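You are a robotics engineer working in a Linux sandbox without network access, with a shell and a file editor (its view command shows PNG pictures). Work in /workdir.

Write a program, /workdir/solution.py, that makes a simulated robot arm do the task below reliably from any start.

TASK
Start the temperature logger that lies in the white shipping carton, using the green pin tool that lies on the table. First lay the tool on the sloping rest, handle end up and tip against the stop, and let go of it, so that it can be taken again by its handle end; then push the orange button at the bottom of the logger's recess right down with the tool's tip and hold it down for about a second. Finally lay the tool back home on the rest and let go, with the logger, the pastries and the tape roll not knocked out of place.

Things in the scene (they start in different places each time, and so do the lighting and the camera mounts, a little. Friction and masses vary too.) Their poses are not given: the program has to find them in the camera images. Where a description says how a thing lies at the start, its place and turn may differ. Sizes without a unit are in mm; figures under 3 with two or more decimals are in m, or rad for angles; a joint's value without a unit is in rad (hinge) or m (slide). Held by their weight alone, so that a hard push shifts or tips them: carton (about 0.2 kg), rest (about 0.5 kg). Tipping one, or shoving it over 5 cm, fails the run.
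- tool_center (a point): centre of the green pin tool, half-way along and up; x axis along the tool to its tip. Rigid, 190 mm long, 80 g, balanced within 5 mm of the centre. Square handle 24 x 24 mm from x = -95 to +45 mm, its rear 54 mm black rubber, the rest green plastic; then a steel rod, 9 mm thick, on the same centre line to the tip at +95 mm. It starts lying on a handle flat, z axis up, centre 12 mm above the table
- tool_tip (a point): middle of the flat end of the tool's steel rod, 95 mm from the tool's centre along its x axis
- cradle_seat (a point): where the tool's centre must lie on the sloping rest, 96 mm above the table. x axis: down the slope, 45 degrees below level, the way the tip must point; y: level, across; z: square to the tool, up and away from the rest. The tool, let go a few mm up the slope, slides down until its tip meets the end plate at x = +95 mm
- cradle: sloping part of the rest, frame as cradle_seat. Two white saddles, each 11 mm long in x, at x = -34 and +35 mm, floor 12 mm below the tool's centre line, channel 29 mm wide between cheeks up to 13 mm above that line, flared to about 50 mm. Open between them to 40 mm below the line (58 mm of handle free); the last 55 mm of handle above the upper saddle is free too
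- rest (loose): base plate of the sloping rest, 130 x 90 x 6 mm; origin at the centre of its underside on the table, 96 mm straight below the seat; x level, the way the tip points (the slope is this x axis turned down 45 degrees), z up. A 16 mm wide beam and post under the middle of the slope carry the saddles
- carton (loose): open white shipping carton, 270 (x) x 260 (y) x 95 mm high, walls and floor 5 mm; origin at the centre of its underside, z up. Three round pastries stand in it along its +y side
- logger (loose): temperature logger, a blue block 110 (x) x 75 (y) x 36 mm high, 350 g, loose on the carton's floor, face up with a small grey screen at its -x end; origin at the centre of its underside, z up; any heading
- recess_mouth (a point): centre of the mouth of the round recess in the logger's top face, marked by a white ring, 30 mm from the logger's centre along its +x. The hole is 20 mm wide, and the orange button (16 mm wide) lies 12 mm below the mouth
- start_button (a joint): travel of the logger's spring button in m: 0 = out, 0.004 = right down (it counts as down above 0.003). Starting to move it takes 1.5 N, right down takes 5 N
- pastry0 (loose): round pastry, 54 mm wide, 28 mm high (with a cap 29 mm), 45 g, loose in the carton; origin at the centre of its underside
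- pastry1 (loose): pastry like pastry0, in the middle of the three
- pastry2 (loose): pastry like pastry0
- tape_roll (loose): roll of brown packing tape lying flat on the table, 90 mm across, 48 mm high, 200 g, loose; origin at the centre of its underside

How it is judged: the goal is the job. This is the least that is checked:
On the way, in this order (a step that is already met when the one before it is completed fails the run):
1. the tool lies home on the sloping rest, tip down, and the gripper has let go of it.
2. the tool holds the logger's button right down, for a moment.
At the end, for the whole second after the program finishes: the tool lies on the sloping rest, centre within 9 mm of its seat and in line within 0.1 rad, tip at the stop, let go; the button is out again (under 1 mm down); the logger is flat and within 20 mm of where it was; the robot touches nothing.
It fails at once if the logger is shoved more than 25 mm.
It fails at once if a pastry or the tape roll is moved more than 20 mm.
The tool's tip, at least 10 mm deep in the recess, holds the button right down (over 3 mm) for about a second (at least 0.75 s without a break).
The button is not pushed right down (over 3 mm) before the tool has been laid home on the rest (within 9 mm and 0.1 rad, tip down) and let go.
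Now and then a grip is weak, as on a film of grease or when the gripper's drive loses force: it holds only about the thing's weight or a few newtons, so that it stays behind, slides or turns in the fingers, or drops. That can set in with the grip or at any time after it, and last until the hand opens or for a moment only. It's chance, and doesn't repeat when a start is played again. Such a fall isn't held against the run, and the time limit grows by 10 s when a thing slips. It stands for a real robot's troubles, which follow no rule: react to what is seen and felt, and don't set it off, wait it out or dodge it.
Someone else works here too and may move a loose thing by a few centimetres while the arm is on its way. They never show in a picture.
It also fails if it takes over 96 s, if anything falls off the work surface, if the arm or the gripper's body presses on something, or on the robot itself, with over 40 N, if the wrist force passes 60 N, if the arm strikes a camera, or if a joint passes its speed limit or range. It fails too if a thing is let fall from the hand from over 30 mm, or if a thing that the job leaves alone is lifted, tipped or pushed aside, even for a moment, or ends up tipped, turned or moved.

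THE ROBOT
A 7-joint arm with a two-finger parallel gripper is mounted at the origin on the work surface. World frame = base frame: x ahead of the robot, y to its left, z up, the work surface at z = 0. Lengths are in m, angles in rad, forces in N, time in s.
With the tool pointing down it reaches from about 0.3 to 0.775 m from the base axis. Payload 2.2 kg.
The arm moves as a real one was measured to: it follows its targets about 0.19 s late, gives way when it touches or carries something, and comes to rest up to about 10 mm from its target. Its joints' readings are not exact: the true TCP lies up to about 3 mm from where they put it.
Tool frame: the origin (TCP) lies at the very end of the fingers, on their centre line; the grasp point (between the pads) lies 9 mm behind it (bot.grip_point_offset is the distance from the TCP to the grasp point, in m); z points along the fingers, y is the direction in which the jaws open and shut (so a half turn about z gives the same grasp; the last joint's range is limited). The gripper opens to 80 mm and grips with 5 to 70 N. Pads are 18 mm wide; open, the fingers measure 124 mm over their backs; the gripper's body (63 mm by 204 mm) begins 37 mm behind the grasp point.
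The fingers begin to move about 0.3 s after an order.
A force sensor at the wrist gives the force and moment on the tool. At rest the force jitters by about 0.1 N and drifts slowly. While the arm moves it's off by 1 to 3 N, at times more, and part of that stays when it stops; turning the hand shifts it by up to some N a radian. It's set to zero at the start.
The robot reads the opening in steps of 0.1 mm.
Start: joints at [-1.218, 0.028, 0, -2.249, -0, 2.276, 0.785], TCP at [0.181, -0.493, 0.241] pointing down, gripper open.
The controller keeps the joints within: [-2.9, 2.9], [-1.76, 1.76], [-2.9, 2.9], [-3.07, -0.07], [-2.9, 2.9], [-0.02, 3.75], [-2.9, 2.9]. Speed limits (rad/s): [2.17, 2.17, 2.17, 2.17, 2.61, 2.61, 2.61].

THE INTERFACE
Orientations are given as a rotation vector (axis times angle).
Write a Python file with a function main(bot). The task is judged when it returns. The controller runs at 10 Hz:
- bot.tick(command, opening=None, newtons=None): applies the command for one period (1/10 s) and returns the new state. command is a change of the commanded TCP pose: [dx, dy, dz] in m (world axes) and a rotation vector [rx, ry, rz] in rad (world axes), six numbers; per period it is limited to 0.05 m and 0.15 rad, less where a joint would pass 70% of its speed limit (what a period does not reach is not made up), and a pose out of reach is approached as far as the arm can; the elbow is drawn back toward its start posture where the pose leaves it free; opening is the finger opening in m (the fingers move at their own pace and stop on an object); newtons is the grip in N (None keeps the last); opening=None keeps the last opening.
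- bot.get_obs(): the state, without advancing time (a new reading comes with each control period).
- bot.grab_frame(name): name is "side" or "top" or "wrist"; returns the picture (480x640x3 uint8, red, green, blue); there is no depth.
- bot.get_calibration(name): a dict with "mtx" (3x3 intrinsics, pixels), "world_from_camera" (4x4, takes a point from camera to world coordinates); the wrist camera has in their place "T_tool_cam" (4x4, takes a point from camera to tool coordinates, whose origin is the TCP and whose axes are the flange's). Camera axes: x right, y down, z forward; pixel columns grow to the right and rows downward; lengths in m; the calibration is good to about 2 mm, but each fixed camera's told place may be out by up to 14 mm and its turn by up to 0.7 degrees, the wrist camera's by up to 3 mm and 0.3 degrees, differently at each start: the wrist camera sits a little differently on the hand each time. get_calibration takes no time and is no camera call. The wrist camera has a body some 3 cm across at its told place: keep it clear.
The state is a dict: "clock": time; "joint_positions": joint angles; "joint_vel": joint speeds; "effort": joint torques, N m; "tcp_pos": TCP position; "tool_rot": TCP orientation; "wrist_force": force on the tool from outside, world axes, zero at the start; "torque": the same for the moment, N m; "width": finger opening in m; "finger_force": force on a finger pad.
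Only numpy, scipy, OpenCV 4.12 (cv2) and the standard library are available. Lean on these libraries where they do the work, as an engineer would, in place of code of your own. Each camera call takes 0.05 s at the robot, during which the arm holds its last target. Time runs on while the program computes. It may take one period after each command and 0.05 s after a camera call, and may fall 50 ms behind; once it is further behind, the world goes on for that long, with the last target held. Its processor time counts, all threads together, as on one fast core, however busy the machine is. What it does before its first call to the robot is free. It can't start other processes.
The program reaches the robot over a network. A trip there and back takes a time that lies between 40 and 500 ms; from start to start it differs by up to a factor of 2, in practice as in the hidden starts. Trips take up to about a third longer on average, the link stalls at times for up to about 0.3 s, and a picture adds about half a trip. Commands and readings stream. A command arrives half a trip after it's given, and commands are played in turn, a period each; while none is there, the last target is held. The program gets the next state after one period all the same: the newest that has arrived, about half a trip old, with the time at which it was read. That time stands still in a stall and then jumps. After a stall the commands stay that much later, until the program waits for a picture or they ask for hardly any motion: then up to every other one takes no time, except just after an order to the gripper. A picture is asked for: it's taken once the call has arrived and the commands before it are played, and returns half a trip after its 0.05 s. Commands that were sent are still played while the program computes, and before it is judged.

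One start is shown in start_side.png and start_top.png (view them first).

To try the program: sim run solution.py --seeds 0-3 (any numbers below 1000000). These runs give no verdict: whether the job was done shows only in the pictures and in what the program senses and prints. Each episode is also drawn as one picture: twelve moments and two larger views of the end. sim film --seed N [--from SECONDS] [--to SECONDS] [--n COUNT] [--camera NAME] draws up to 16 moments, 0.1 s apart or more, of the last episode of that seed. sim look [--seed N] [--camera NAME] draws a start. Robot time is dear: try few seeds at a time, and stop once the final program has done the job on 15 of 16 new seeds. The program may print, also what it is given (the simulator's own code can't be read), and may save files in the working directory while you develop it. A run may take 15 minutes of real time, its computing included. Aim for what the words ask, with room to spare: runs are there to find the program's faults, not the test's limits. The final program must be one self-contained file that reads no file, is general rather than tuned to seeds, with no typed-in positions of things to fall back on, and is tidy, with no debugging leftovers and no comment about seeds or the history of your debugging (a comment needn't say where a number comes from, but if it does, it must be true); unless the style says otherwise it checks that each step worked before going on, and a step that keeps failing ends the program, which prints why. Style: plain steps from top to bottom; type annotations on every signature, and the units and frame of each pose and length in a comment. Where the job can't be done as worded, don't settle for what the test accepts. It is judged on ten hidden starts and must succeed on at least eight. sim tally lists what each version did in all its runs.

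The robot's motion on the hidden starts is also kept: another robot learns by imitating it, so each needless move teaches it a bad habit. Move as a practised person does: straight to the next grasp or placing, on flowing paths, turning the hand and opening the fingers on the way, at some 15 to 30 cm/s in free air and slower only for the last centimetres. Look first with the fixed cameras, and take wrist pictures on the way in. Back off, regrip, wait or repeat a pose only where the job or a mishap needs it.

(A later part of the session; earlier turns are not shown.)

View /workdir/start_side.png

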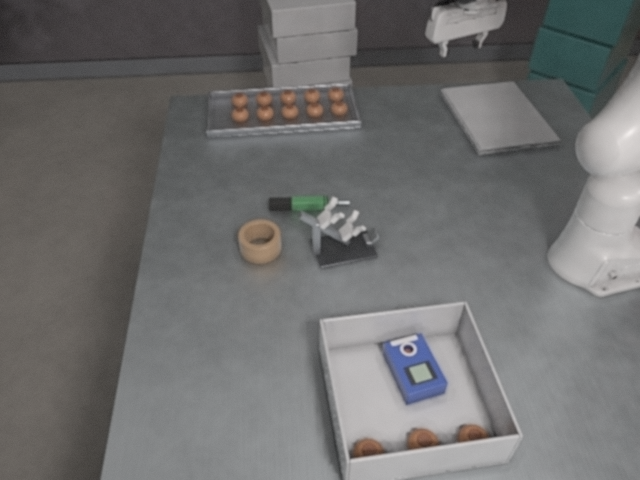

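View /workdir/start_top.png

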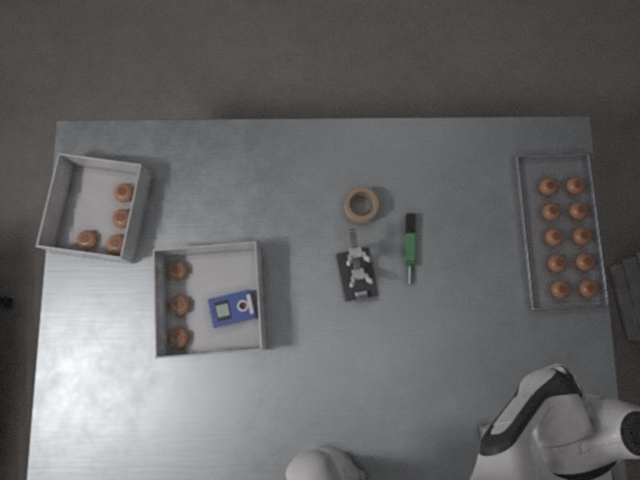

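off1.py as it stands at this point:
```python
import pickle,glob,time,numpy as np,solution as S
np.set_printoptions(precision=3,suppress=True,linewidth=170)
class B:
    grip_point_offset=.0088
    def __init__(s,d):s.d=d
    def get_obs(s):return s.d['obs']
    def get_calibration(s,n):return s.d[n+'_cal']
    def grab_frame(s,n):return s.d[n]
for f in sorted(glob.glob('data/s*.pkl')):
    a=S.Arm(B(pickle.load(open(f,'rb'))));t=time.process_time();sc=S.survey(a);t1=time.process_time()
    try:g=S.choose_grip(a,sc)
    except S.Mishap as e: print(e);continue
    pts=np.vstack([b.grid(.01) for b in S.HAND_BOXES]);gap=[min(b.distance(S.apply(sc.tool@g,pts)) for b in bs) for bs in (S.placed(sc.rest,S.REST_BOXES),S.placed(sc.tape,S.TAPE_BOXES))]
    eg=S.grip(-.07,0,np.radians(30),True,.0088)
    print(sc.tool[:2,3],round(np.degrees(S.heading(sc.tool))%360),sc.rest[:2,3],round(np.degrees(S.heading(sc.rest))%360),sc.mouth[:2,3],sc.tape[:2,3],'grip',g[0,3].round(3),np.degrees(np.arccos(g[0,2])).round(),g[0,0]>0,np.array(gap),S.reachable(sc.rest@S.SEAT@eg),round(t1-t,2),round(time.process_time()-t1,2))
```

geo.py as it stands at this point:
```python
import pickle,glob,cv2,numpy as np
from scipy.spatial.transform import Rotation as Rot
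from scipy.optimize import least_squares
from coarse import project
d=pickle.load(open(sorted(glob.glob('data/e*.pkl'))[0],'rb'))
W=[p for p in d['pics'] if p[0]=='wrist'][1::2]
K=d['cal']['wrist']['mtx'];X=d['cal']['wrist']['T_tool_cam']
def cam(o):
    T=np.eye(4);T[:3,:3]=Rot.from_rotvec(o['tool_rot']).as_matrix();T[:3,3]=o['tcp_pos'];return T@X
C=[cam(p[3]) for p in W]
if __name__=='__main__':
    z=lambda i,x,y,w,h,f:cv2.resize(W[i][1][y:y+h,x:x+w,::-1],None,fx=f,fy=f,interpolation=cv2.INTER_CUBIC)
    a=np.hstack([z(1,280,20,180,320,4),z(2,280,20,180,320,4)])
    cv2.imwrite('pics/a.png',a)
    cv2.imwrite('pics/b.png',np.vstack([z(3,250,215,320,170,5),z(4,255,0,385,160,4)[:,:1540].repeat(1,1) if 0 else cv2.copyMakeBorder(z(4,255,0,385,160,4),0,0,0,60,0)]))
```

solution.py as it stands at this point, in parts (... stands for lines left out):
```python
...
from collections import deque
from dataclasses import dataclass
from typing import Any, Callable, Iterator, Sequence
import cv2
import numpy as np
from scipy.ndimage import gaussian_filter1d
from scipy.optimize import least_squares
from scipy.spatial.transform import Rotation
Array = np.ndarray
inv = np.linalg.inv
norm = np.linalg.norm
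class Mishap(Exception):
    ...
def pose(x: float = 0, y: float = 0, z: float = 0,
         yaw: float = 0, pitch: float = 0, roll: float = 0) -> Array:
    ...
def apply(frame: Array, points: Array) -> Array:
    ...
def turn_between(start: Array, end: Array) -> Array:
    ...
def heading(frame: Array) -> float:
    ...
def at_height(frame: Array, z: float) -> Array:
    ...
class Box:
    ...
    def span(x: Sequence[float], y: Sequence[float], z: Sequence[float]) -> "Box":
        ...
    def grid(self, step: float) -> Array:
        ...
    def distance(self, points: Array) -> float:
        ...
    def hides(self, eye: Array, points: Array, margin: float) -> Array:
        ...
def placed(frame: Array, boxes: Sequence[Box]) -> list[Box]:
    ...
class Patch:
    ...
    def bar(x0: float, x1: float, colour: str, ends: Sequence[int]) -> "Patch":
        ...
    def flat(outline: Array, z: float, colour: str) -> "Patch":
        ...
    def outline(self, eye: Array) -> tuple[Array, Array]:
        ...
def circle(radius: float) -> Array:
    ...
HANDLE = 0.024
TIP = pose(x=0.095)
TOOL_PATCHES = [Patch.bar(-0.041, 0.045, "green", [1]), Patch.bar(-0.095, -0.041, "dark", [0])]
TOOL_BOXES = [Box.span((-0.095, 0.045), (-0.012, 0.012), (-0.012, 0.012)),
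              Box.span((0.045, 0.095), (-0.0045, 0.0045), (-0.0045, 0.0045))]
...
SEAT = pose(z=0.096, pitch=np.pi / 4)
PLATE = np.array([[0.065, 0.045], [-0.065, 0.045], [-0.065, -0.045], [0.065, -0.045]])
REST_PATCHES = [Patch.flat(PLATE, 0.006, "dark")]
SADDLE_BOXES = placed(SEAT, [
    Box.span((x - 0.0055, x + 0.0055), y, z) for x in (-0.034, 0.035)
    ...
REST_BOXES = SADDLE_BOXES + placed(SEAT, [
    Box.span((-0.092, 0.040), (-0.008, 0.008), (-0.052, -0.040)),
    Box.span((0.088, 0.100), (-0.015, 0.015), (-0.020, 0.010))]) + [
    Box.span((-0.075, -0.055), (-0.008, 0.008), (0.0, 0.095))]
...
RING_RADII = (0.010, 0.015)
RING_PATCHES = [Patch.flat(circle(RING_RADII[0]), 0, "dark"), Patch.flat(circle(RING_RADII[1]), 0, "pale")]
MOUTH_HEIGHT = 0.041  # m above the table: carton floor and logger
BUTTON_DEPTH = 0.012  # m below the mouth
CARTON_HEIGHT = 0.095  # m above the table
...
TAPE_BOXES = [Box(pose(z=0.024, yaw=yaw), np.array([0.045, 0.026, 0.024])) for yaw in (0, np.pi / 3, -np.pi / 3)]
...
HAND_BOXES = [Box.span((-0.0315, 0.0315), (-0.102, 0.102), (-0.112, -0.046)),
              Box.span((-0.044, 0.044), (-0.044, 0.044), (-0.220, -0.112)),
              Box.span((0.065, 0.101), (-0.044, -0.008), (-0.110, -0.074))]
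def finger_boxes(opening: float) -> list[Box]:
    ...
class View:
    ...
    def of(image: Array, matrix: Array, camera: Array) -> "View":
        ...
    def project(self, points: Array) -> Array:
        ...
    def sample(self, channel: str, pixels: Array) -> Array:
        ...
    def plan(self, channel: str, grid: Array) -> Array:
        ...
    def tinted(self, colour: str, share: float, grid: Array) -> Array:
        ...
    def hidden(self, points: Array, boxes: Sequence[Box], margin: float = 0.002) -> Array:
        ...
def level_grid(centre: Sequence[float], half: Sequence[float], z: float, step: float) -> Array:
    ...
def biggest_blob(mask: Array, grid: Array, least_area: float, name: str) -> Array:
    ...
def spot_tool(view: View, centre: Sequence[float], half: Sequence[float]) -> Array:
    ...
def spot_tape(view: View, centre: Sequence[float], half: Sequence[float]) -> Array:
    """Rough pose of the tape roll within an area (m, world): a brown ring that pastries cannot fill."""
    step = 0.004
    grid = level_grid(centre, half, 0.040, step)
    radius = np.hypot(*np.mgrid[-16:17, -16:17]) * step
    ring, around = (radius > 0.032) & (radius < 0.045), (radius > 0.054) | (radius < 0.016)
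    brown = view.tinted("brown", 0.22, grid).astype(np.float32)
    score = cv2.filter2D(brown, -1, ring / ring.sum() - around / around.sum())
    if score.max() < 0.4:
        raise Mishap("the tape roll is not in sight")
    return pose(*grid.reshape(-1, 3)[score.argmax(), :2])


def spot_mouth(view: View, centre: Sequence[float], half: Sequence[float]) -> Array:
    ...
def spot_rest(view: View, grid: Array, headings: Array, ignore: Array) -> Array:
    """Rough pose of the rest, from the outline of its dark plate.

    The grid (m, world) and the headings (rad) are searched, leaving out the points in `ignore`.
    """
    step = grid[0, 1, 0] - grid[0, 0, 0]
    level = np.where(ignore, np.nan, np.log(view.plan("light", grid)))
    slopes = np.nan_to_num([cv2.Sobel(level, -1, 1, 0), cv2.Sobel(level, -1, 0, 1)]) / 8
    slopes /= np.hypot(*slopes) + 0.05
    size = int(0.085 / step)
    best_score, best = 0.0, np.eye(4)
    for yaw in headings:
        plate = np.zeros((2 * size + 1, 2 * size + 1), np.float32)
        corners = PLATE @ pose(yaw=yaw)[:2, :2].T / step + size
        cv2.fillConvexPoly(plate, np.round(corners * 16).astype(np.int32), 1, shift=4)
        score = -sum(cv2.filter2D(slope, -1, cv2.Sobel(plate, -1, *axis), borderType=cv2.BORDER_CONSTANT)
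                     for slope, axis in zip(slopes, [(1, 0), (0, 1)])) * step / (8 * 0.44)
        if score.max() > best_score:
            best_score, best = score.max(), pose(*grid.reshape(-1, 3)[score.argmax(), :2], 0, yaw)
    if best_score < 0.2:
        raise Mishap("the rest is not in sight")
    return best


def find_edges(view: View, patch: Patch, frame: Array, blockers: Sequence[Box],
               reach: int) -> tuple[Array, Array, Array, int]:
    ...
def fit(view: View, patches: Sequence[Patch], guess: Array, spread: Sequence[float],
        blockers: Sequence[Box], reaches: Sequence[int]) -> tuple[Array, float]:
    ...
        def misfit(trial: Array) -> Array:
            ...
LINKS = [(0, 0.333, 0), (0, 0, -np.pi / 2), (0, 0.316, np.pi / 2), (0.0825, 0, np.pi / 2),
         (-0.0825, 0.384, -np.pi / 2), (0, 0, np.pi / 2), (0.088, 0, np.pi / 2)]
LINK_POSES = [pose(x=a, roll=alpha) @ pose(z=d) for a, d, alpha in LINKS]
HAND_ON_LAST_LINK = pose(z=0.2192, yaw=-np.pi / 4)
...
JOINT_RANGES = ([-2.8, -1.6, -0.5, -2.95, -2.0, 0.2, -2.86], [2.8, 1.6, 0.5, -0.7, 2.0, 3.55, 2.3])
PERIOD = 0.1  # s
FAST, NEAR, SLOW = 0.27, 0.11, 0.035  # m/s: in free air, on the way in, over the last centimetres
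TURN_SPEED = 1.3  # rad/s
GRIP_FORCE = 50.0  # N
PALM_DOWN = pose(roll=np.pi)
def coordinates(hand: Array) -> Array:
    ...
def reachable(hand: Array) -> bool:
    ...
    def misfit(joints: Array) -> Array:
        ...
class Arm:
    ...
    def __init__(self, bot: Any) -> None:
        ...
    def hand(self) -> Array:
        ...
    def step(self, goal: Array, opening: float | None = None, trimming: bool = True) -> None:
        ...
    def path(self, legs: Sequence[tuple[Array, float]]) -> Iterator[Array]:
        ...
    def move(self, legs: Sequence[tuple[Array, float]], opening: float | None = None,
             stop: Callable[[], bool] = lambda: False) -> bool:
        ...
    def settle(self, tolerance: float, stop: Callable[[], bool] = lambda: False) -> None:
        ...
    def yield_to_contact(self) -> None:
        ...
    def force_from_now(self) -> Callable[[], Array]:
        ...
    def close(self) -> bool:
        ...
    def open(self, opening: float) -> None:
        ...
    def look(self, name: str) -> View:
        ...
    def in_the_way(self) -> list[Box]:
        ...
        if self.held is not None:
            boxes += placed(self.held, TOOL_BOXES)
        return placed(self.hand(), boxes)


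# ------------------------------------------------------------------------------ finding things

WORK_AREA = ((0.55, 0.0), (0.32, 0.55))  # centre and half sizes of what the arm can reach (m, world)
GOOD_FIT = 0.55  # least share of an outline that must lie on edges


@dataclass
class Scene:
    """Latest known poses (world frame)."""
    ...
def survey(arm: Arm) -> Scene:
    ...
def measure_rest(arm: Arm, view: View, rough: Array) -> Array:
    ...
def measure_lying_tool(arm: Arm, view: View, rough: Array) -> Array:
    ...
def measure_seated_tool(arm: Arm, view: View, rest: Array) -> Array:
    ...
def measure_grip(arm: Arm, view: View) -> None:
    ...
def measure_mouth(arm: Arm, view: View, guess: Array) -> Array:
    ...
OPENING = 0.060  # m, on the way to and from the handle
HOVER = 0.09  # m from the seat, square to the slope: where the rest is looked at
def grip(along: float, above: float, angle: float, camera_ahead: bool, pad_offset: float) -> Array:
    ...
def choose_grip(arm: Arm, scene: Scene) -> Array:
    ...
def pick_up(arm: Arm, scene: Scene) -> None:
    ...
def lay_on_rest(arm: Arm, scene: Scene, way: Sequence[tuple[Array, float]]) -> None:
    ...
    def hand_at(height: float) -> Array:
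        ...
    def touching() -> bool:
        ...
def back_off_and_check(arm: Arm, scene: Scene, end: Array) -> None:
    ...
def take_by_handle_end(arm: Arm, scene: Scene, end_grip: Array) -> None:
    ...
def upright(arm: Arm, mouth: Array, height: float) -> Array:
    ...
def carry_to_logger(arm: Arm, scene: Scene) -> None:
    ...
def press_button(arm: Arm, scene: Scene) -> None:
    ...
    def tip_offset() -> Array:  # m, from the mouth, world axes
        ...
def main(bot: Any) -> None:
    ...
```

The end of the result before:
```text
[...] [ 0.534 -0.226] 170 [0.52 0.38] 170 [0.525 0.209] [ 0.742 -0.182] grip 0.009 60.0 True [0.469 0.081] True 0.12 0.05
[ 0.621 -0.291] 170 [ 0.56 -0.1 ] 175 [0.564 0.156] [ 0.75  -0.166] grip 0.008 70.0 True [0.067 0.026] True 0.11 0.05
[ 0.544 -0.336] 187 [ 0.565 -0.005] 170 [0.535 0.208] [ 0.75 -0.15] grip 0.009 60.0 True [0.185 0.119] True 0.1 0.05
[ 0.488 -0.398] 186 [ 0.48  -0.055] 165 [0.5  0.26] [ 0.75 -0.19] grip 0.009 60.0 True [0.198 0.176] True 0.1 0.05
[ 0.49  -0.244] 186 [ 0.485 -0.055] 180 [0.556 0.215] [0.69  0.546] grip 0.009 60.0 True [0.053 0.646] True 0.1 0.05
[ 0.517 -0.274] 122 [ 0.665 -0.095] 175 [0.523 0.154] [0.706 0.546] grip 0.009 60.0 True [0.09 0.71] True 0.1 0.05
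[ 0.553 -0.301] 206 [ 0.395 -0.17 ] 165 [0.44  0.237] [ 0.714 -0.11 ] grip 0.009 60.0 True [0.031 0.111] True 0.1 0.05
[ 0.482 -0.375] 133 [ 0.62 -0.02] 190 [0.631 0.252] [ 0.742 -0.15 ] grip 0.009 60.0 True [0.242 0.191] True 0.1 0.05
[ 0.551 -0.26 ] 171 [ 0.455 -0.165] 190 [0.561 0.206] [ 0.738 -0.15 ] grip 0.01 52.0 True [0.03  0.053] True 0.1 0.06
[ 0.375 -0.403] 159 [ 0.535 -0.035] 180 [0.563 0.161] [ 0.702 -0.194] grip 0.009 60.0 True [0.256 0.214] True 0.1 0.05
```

```bash
cd /workdir; python3 - <<'E'
import re
s=open('solution.py').read()
s=s.replace("""    slopes /= np.hypot(*slopes) + 0.05
""","""    slopes /= np.hypot(*slopes) + 0.05
    darkest = cv2.erode(np.nan_to_num(level, nan=9), np.ones((5, 5)))
    slopes *= np.clip((np.nanmedian(level) - darkest) / 0.4, 0, 1)  # only edges of what is darker than the table
""")
s=s.replace("ring / ring.sum() - around / around.sum())","ring / ring.sum() - around / around.sum(), borderType=cv2.BORDER_CONSTANT)")
open('solution.py','w').write(s)
E
cat > off2.py <<'E'
import pickle,glob,time,numpy as np,solution as S,cv2
out=[]
for f in sorted(glob.glob('data/s*.pkl')):
    d=pickle.load(open(f,'rb'));v=S.View.of(d['top'],d['top_cal']['mtx'],d['top_cal']['world_from_camera'])
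    g=S.level_grid(*S.WORK_AREA,.04,.004)
    out.append(np.nan_to_num(np.dstack([v.plan(c,g)/v.plan('light',g) for c in('blue','green','brown')])*600).clip(0,255))
cv2.imwrite('pics/a.png',cv2.resize(np.vstack([np.hstack(out[:6]),np.hstack(out[6:])]),None,fx=1.6,fy=1.6))
E
python3 off2.py; OMP_NUM_THREADS=1 python3 off1.py
```

View /workdir/pics/a.png

```text
[ 0.631 -0.236] 205 [ 0.45  -0.165] 180 [0.543 0.218] [ 0.778 -0.102] grip 0.009 60.0 True [0.051 0.065] True 0.11 0.05
[ 0.562 -0.311] 98 [ 0.41 -0.07] 195 [0.655 0.2  ] [ 0.738 -0.098] grip 0.008 70.0 True [0.159 0.148] True 0.1 0.06
[ 0.534 -0.226] 170 [ 0.61  -0.085] 185 [0.525 0.209] [ 0.742 -0.182] grip 0.009 60.0 True [0.011 0.081] True 0.1 0.05
[ 0.621 -0.291] 170 [ 0.56 -0.1 ] 175 [0.564 0.156] [ 0.75  -0.166] grip 0.008 70.0 True [0.067 0.026] True 0.1 0.05
[ 0.544 -0.336] 187 [ 0.575 -0.01 ] 170 [0.535 0.208] [ 0.75 -0.15] grip 0.009 60.0 True [0.18  0.119] True 0.1 0.05
[ 0.488 -0.398] 186 [ 0.48  -0.055] 165 [0.5  0.26] [ 0.75 -0.19] grip 0.009 60.0 True [0.198 0.176] True 0.1 0.05
[ 0.49  -0.244] 186 [ 0.485 -0.055] 180 [0.556 0.215] [ 0.702 -0.15 ] grip 0.009 60.0 True [0.053 0.095] True 0.1 0.05
[ WARN:0@0.370] global loadsave.cpp:1063 imwrite_ Unsupported depth image for selected encoder is fallbacked to CV_8U.
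Traceback (most recent call last):
  File "/workdir/off1.py", line 10, in <module>
    a=S.Arm(B(pickle.load(open(f,'rb'))));t=time.process_time();sc=S.survey(a);t1=time.process_time()
                                                                   ~~~~~~~~^^^
  File "/workdir/solution.py", line 552, in survey
    return Scene(spot_tool(view, *WORK_AREA), rest, mouth, spot_tape(view, *WORK_AREA))
                                                           ~~~~~~~~~^^^^^^^^^^^^^^^^^^
  File "/workdir/solution.py", line 260, in spot_tape
    raise Mishap("the tape roll is not in sight")
solution.Mishap: the tape roll is not in sight
```

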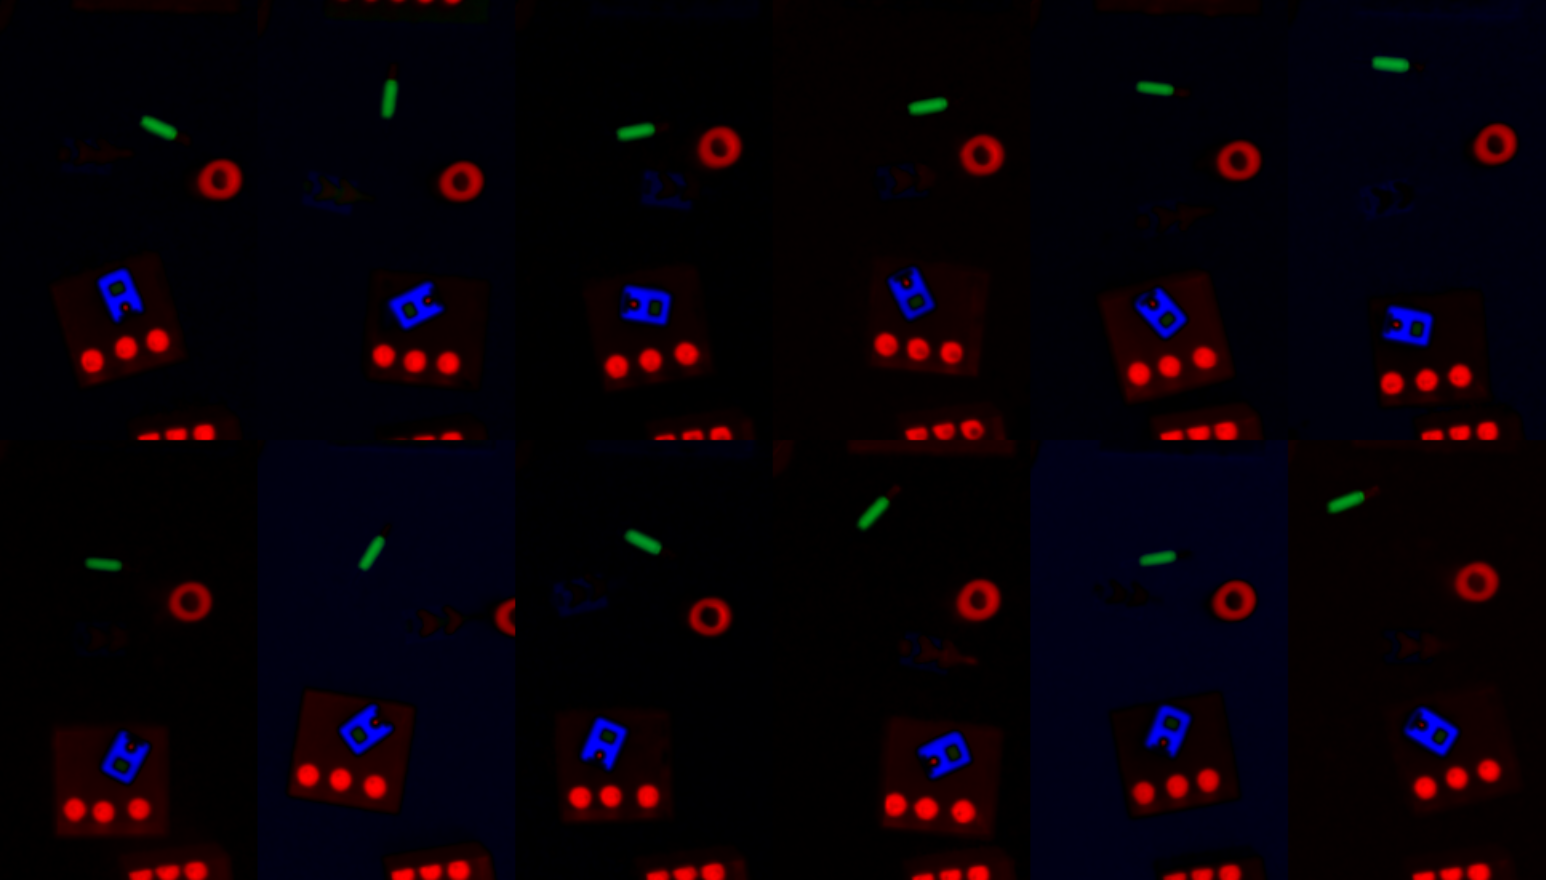

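```bash
cd /workdir; sed -i 's/WORK_AREA = ((0.55, 0.0), (0.32, 0.55))  # centre and half sizes of what the arm can reach/WORK_AREA = ((0.58, -0.05), (0.38, 0.52))  # centre and half sizes of the searched part of the table/' solution.py
OMP_NUM_THREADS=1 python3 off1.py | cut -c1-130
cat > dbg.py <<'E'
import numpy as np,cv2,solution as S
FITS=[]
_of=S.View.of
def of(image,m,c):
    v=_of(image,m,c);v.image=image;return v
S.View.of=staticmethod(of)
_fit=S.fit
def fit(view,patches,guess,spread,blockers,reaches):
    T,s=_fit(view,patches,guess,spread,blockers,reaches)
    pts=[]
    for p in patches:
        q,_=p.outline(S.apply(S.inv(T),view.camera[:3,3]));w=S.apply(T,q);pts.append(view.project(w[~view.hidden(w,blockers)]))
    D=S.inv(guess)@T
    print('   fit',patches[0].colour,len(patches),'pos',(T[:3,3]*1e3).round(1),'ypr',S.Rotation.from_matrix(T[:3,:3]).as_euler('ZYX',degrees=True).round(1),'d',(D[:3,3]*1e3).round(1),S.Rotation.from_matrix(D[:3,:3]).as_euler('ZYX',degrees=True).round(1),'sup',round(s,2))
    FITS.append((view.image,np.vstack(pts)));return T,s
S.fit=fit
def sheet(name,fits):
    ims=[];last=None
    for im,p in fits:
        if last is None or not np.array_equal(im,last): ims.append(im[...,::-1].copy());last=im
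        for u in p: cv2.circle(ims[-1],tuple(np.round(u*8).astype(int)),6,(0,0,255),-1,cv2.LINE_AA,3)
    if not ims:return
    while len(ims)%3: ims.append(ims[0]*0)
    cv2.imwrite(name,np.vstack([np.hstack(ims[i:i+3]) for i in range(0,len(ims),3)]))
E
cat > off3.py <<'E'
import pickle,glob,time,numpy as np,solution as S,dbg
np.set_printoptions(precision=3,suppress=True,linewidth=170)
d=pickle.load(open(sorted(glob.glob('data/e*.pkl'))[0],'rb'))
W=[p for p in d['pics'] if p[0]=='wrist']
class B:
    def __init__(s,o):s.o=o
    def get_obs(s):return s.o
    def get_calibration(s,n):return d['cal'][n]
for i,p in enumerate(W):
    a=S.Arm(B(p[3]));v=S.View.of(p[1],d['cal']['wrist']['mtx'],a.hand()@a.mount);print(i);t=time.process_time()
    for f in ([lambda:S.measure_lying_tool(a,v,S.pose(.49,-.24,0,3.2)),lambda:S.measure_rest(a,v,S.pose(.5,-.03,0,3.2))] if i<12 else [lambda:S.measure_mouth(a,v,S.spot_mouth(v,(.55,.23),(.13,.13)))]):
        try:f()
        except S.Mishap as e:print('  ',e)
    print('   t',round(time.process_time()-t,3))
    if i%2==0: dbg.FITS[:]=[f for f in dbg.FITS if f[0] is not p[1]]
dbg.sheet('pics/a.png',dbg.FITS)
E
OMP_NUM_THREADS=1 python3 off3.py
```

View /workdir/pics/a.png

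```text
[ 0.631 -0.236] 205 [ 0.45  -0.165] 180 [0.543 0.218] [ 0.78  -0.102] grip 0.009 60.0 True [0.051 0.067] True 0.13 0.05
[ 0.562 -0.311] 98 [ 0.41 -0.07] 195 [0.656 0.2  ] [ 0.74  -0.098] grip 0.008 70.0 True [0.159 0.149] True 0.12 0.06
[ 0.534 -0.226] 170 [ 0.61  -0.085] 185 [0.525 0.209] [ 0.74  -0.186] grip 0.009 60.0 True [0.011 0.079] True 0.11 0.05
[ 0.621 -0.291] 170 [ 0.56 -0.1 ] 175 [0.563 0.156] [ 0.752 -0.166] grip 0.008 70.0 True [0.067 0.028] True 0.12 0.05
[ 0.544 -0.336] 187 [ 0.575 -0.01 ] 170 [0.535 0.209] [ 0.748 -0.15 ] grip 0.009 60.0 True [0.18  0.117] True 0.12 0.05
[ 0.488 -0.398] 186 [ 0.48  -0.055] 165 [0.5  0.26] [ 0.748 -0.19 ] grip 0.009 60.0 True [0.198 0.174] True 0.11 0.05
[ 0.49  -0.244] 186 [ 0.485 -0.055] 180 [0.557 0.216] [ 0.704 -0.146] grip 0.009 60.0 True [0.053 0.097] True 0.11 0.05
[ 0.517 -0.274] 122 [ 0.665 -0.095] 175 [0.523 0.155] [ 0.88  -0.106] grip 0.009 60.0 True [0.09  0.242] True 0.11 0.05
[ 0.553 -0.301] 206 [ 0.395 -0.17 ] 165 [0.44  0.237] [ 0.712 -0.11 ] grip 0.009 60.0 True [0.031 0.11 ] True 0.11 0.05
[ 0.482 -0.375] 133 [ 0.62 -0.02] 190 [0.631 0.253] [ 0.744 -0.15 ] grip 0.009 60.0 True [0.242 0.193] True 0.11 0.05
[ 0.551 -0.26 ] 171 [ 0.455 -0.165] 190 [0.562 0.205] [ 0.74 -0.15] grip 0.01 52.0 True [0.03  0.055] True 0.11 0.06
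[ 0.375 -0.403] 159 [ 0.535 -0.035] 180 [0.563 0.162] [ 0.7   -0.198] grip 0.009 60.0 True [0.256 0.211] True 0.11 0.06
0
   fit green 2 pos [ 495.6 -238.6    6.7] ypr [-174.4    0.    -0. ] d [ 1.8 -0.5 -5.3] [-0.5  0.  -0. ] sup 0.96
   fit dark 1 pos [485.1 -55.5   0.1] ypr [-176.4    0.    -0. ] d [-1.2 -2.5  0.1] [ 0.2  0.  -0. ] sup 0.8
   t 0.057
1
   fit green 2 pos [ 492.1 -236.9    6.4] ypr [-176.1    0.    -0. ] d [ 6.2 -0.9 -5.6] [-0.4  0.  -0. ] sup 0.87
   fit dark 1 pos [487.6 -51.1   0.1] ypr [178.9  -0.    0. ] d [ 0.4 -2.9  0.1] [-0.4 -0.   0. ] sup 0.94
   t 0.052
2
   fit green 2 pos [ 488.7 -244.2   -0.4] ypr [-175.8    0.     0. ] d [ -3.6   8.5 -12.4] [0. 0. 0.] sup 0.94
   fit dark 1 pos [485.4 -46.5  -2.2] ypr [178.4  -0.   -0. ] d [-1.4  0.5 -2.2] [-1. -0. -0.] sup 0.87
   t 0.054
3
   fit green 2 pos [ 490.7 -249.2    0.8] ypr [-176.    0.    0.] d [ -3.2   8.4 -11.2] [0.4 0.  0. ] sup 0.91
   fit dark 1 pos [486.9 -51.5  -1.9] ypr [178.5  -0.    0. ] d [-2.9  1.5 -1.9] [-0.8 -0.   0. ] sup 0.88
   t 0.053
4
   fit green 2 pos [ 489.3 -248.1    0.4] ypr [-175.4    0.     0. ] d [ -0.5   7.7 -11.6] [-0.6  0.   0. ] sup 0.97
   fit dark 1 pos [487.9 -52.7  -4.9] ypr [178.6  -0.    0. ] d [ 0.1 -1.3 -4.9] [-0.8 -0.   0. ] sup 0.99
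   t 0.053
5
   fit green 2 pos [ 487.6 -249.1    5.6] ypr [-176.    0.    0.] d [-1.1  5.3 -6.4] [-1.2  0.   0. ] sup 0.89
   fit dark 1 pos [486.9 -53.6  -1.4] ypr [178.6  -0.    0. ] d [ 1.1 -0.4 -1.4] [-0.8 -0.   0. ] sup 1.0
   t 0.053
6
   fit green 2 pos [ 477. -247.   12.] ypr [-177.2   -0.     0. ] d [-2.8 17.8  0. ] [-1.7 -0.   0. ] sup 1.0
   fit dark 1 pos [480.7 -52.    0.6] ypr [177.1  -0.    0. ] d [-0.5 -2.   0.6] [ 1.7 -0.   0. ] sup 0.97
   t 0.051
7
   fit green 2 pos [ 486.2 -246.3   12. ] ypr [-175.5    0.     0. ] d [-0.4 17.7 -0. ] [0.2 0.  0. ] sup 0.92
   fit dark 1 pos [484.3 -52.3  -0.3] ypr [178.7  -0.    0. ] d [-0.3 -1.7 -0.3] [-0.6 -0.   0. ] sup 0.98
   t 0.053
8
   fit green 2 pos [ 491.4 -257.9    1. ] ypr [-175.5    0.     0. ] d [ -3.1   9.7 -11. ] [0.5 0.  0. ] sup 0.97
   fit dark 1 pos [487.5 -60.3  -5.8] ypr [178.6   0.    0. ] d [-3.5 -1.7 -5.8] [-0.7  0.   0. ] sup 0.9
   t 0.053
9
   fit green 2 pos [ 492.5 -248.2    1.9] ypr [-175.7    0.     0. ] d [ -3.    8.7 -10.1] [0.7 0.  0. ] sup 0.96
   fit dark 1 pos [488.6 -51.1  -2.2] ypr [178.6   0.    0. ] d [-0.6 -2.9 -2.2] [-0.8  0.   0. ] sup 0.93
   t 0.051
10
   fit green 2 pos [ 483.7 -246.1    5.7] ypr [-177.    0.    0.] d [-0.   7.  -6.3] [-1.8  0.   0. ] sup 0.88
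   fit dark 1 pos [489.  -50.4  -0.6] ypr [177.1   0.   -0. ] d [-1.   0.4 -0.6] [ 1.8  0.  -0. ] sup 1.0
   t 0.051
11
   fit green 2 pos [ 489.1 -247.7    5.7] ypr [-175.6    0.     0. ] d [ 0.1  7.  -6.3] [-1.9  0.   0. ] sup 0.88
   fit dark 1 pos [489.2 -52.1  -1. ] ypr [178.7  -0.   -0. ] d [-1.2  2.1 -1. ] [-0.7 -0.  -0. ] sup 1.0
   t 0.051
12
   fit dark 2 pos [564.7 224.8  40.8] ypr [-0.  0.  0.] d [ 1.3 -0.9 -0.2] [-0.  0.  0.] sup 0.95
   t 0.017
13
   fit dark 2 pos [563.  222.7  40.8] ypr [-0.  0.  0.] d [ 2.2 -0.  -0.2] [-0.  0.  0.] sup 0.95
   t 0.016
14
   fit dark 2 pos [561.1 222.7  33.3] ypr [0. 0. 0.] d [ 6.1 -1.8 -7.7] [0. 0. 0.] sup 0.95
   t 0.016
15
   fit dark 2 pos [562.3 222.5  40.6] ypr [-0.  0.  0.] d [ 0.5 -1.1 -0.4] [-0.  0.  0.] sup 0.95
   t 0.016
```

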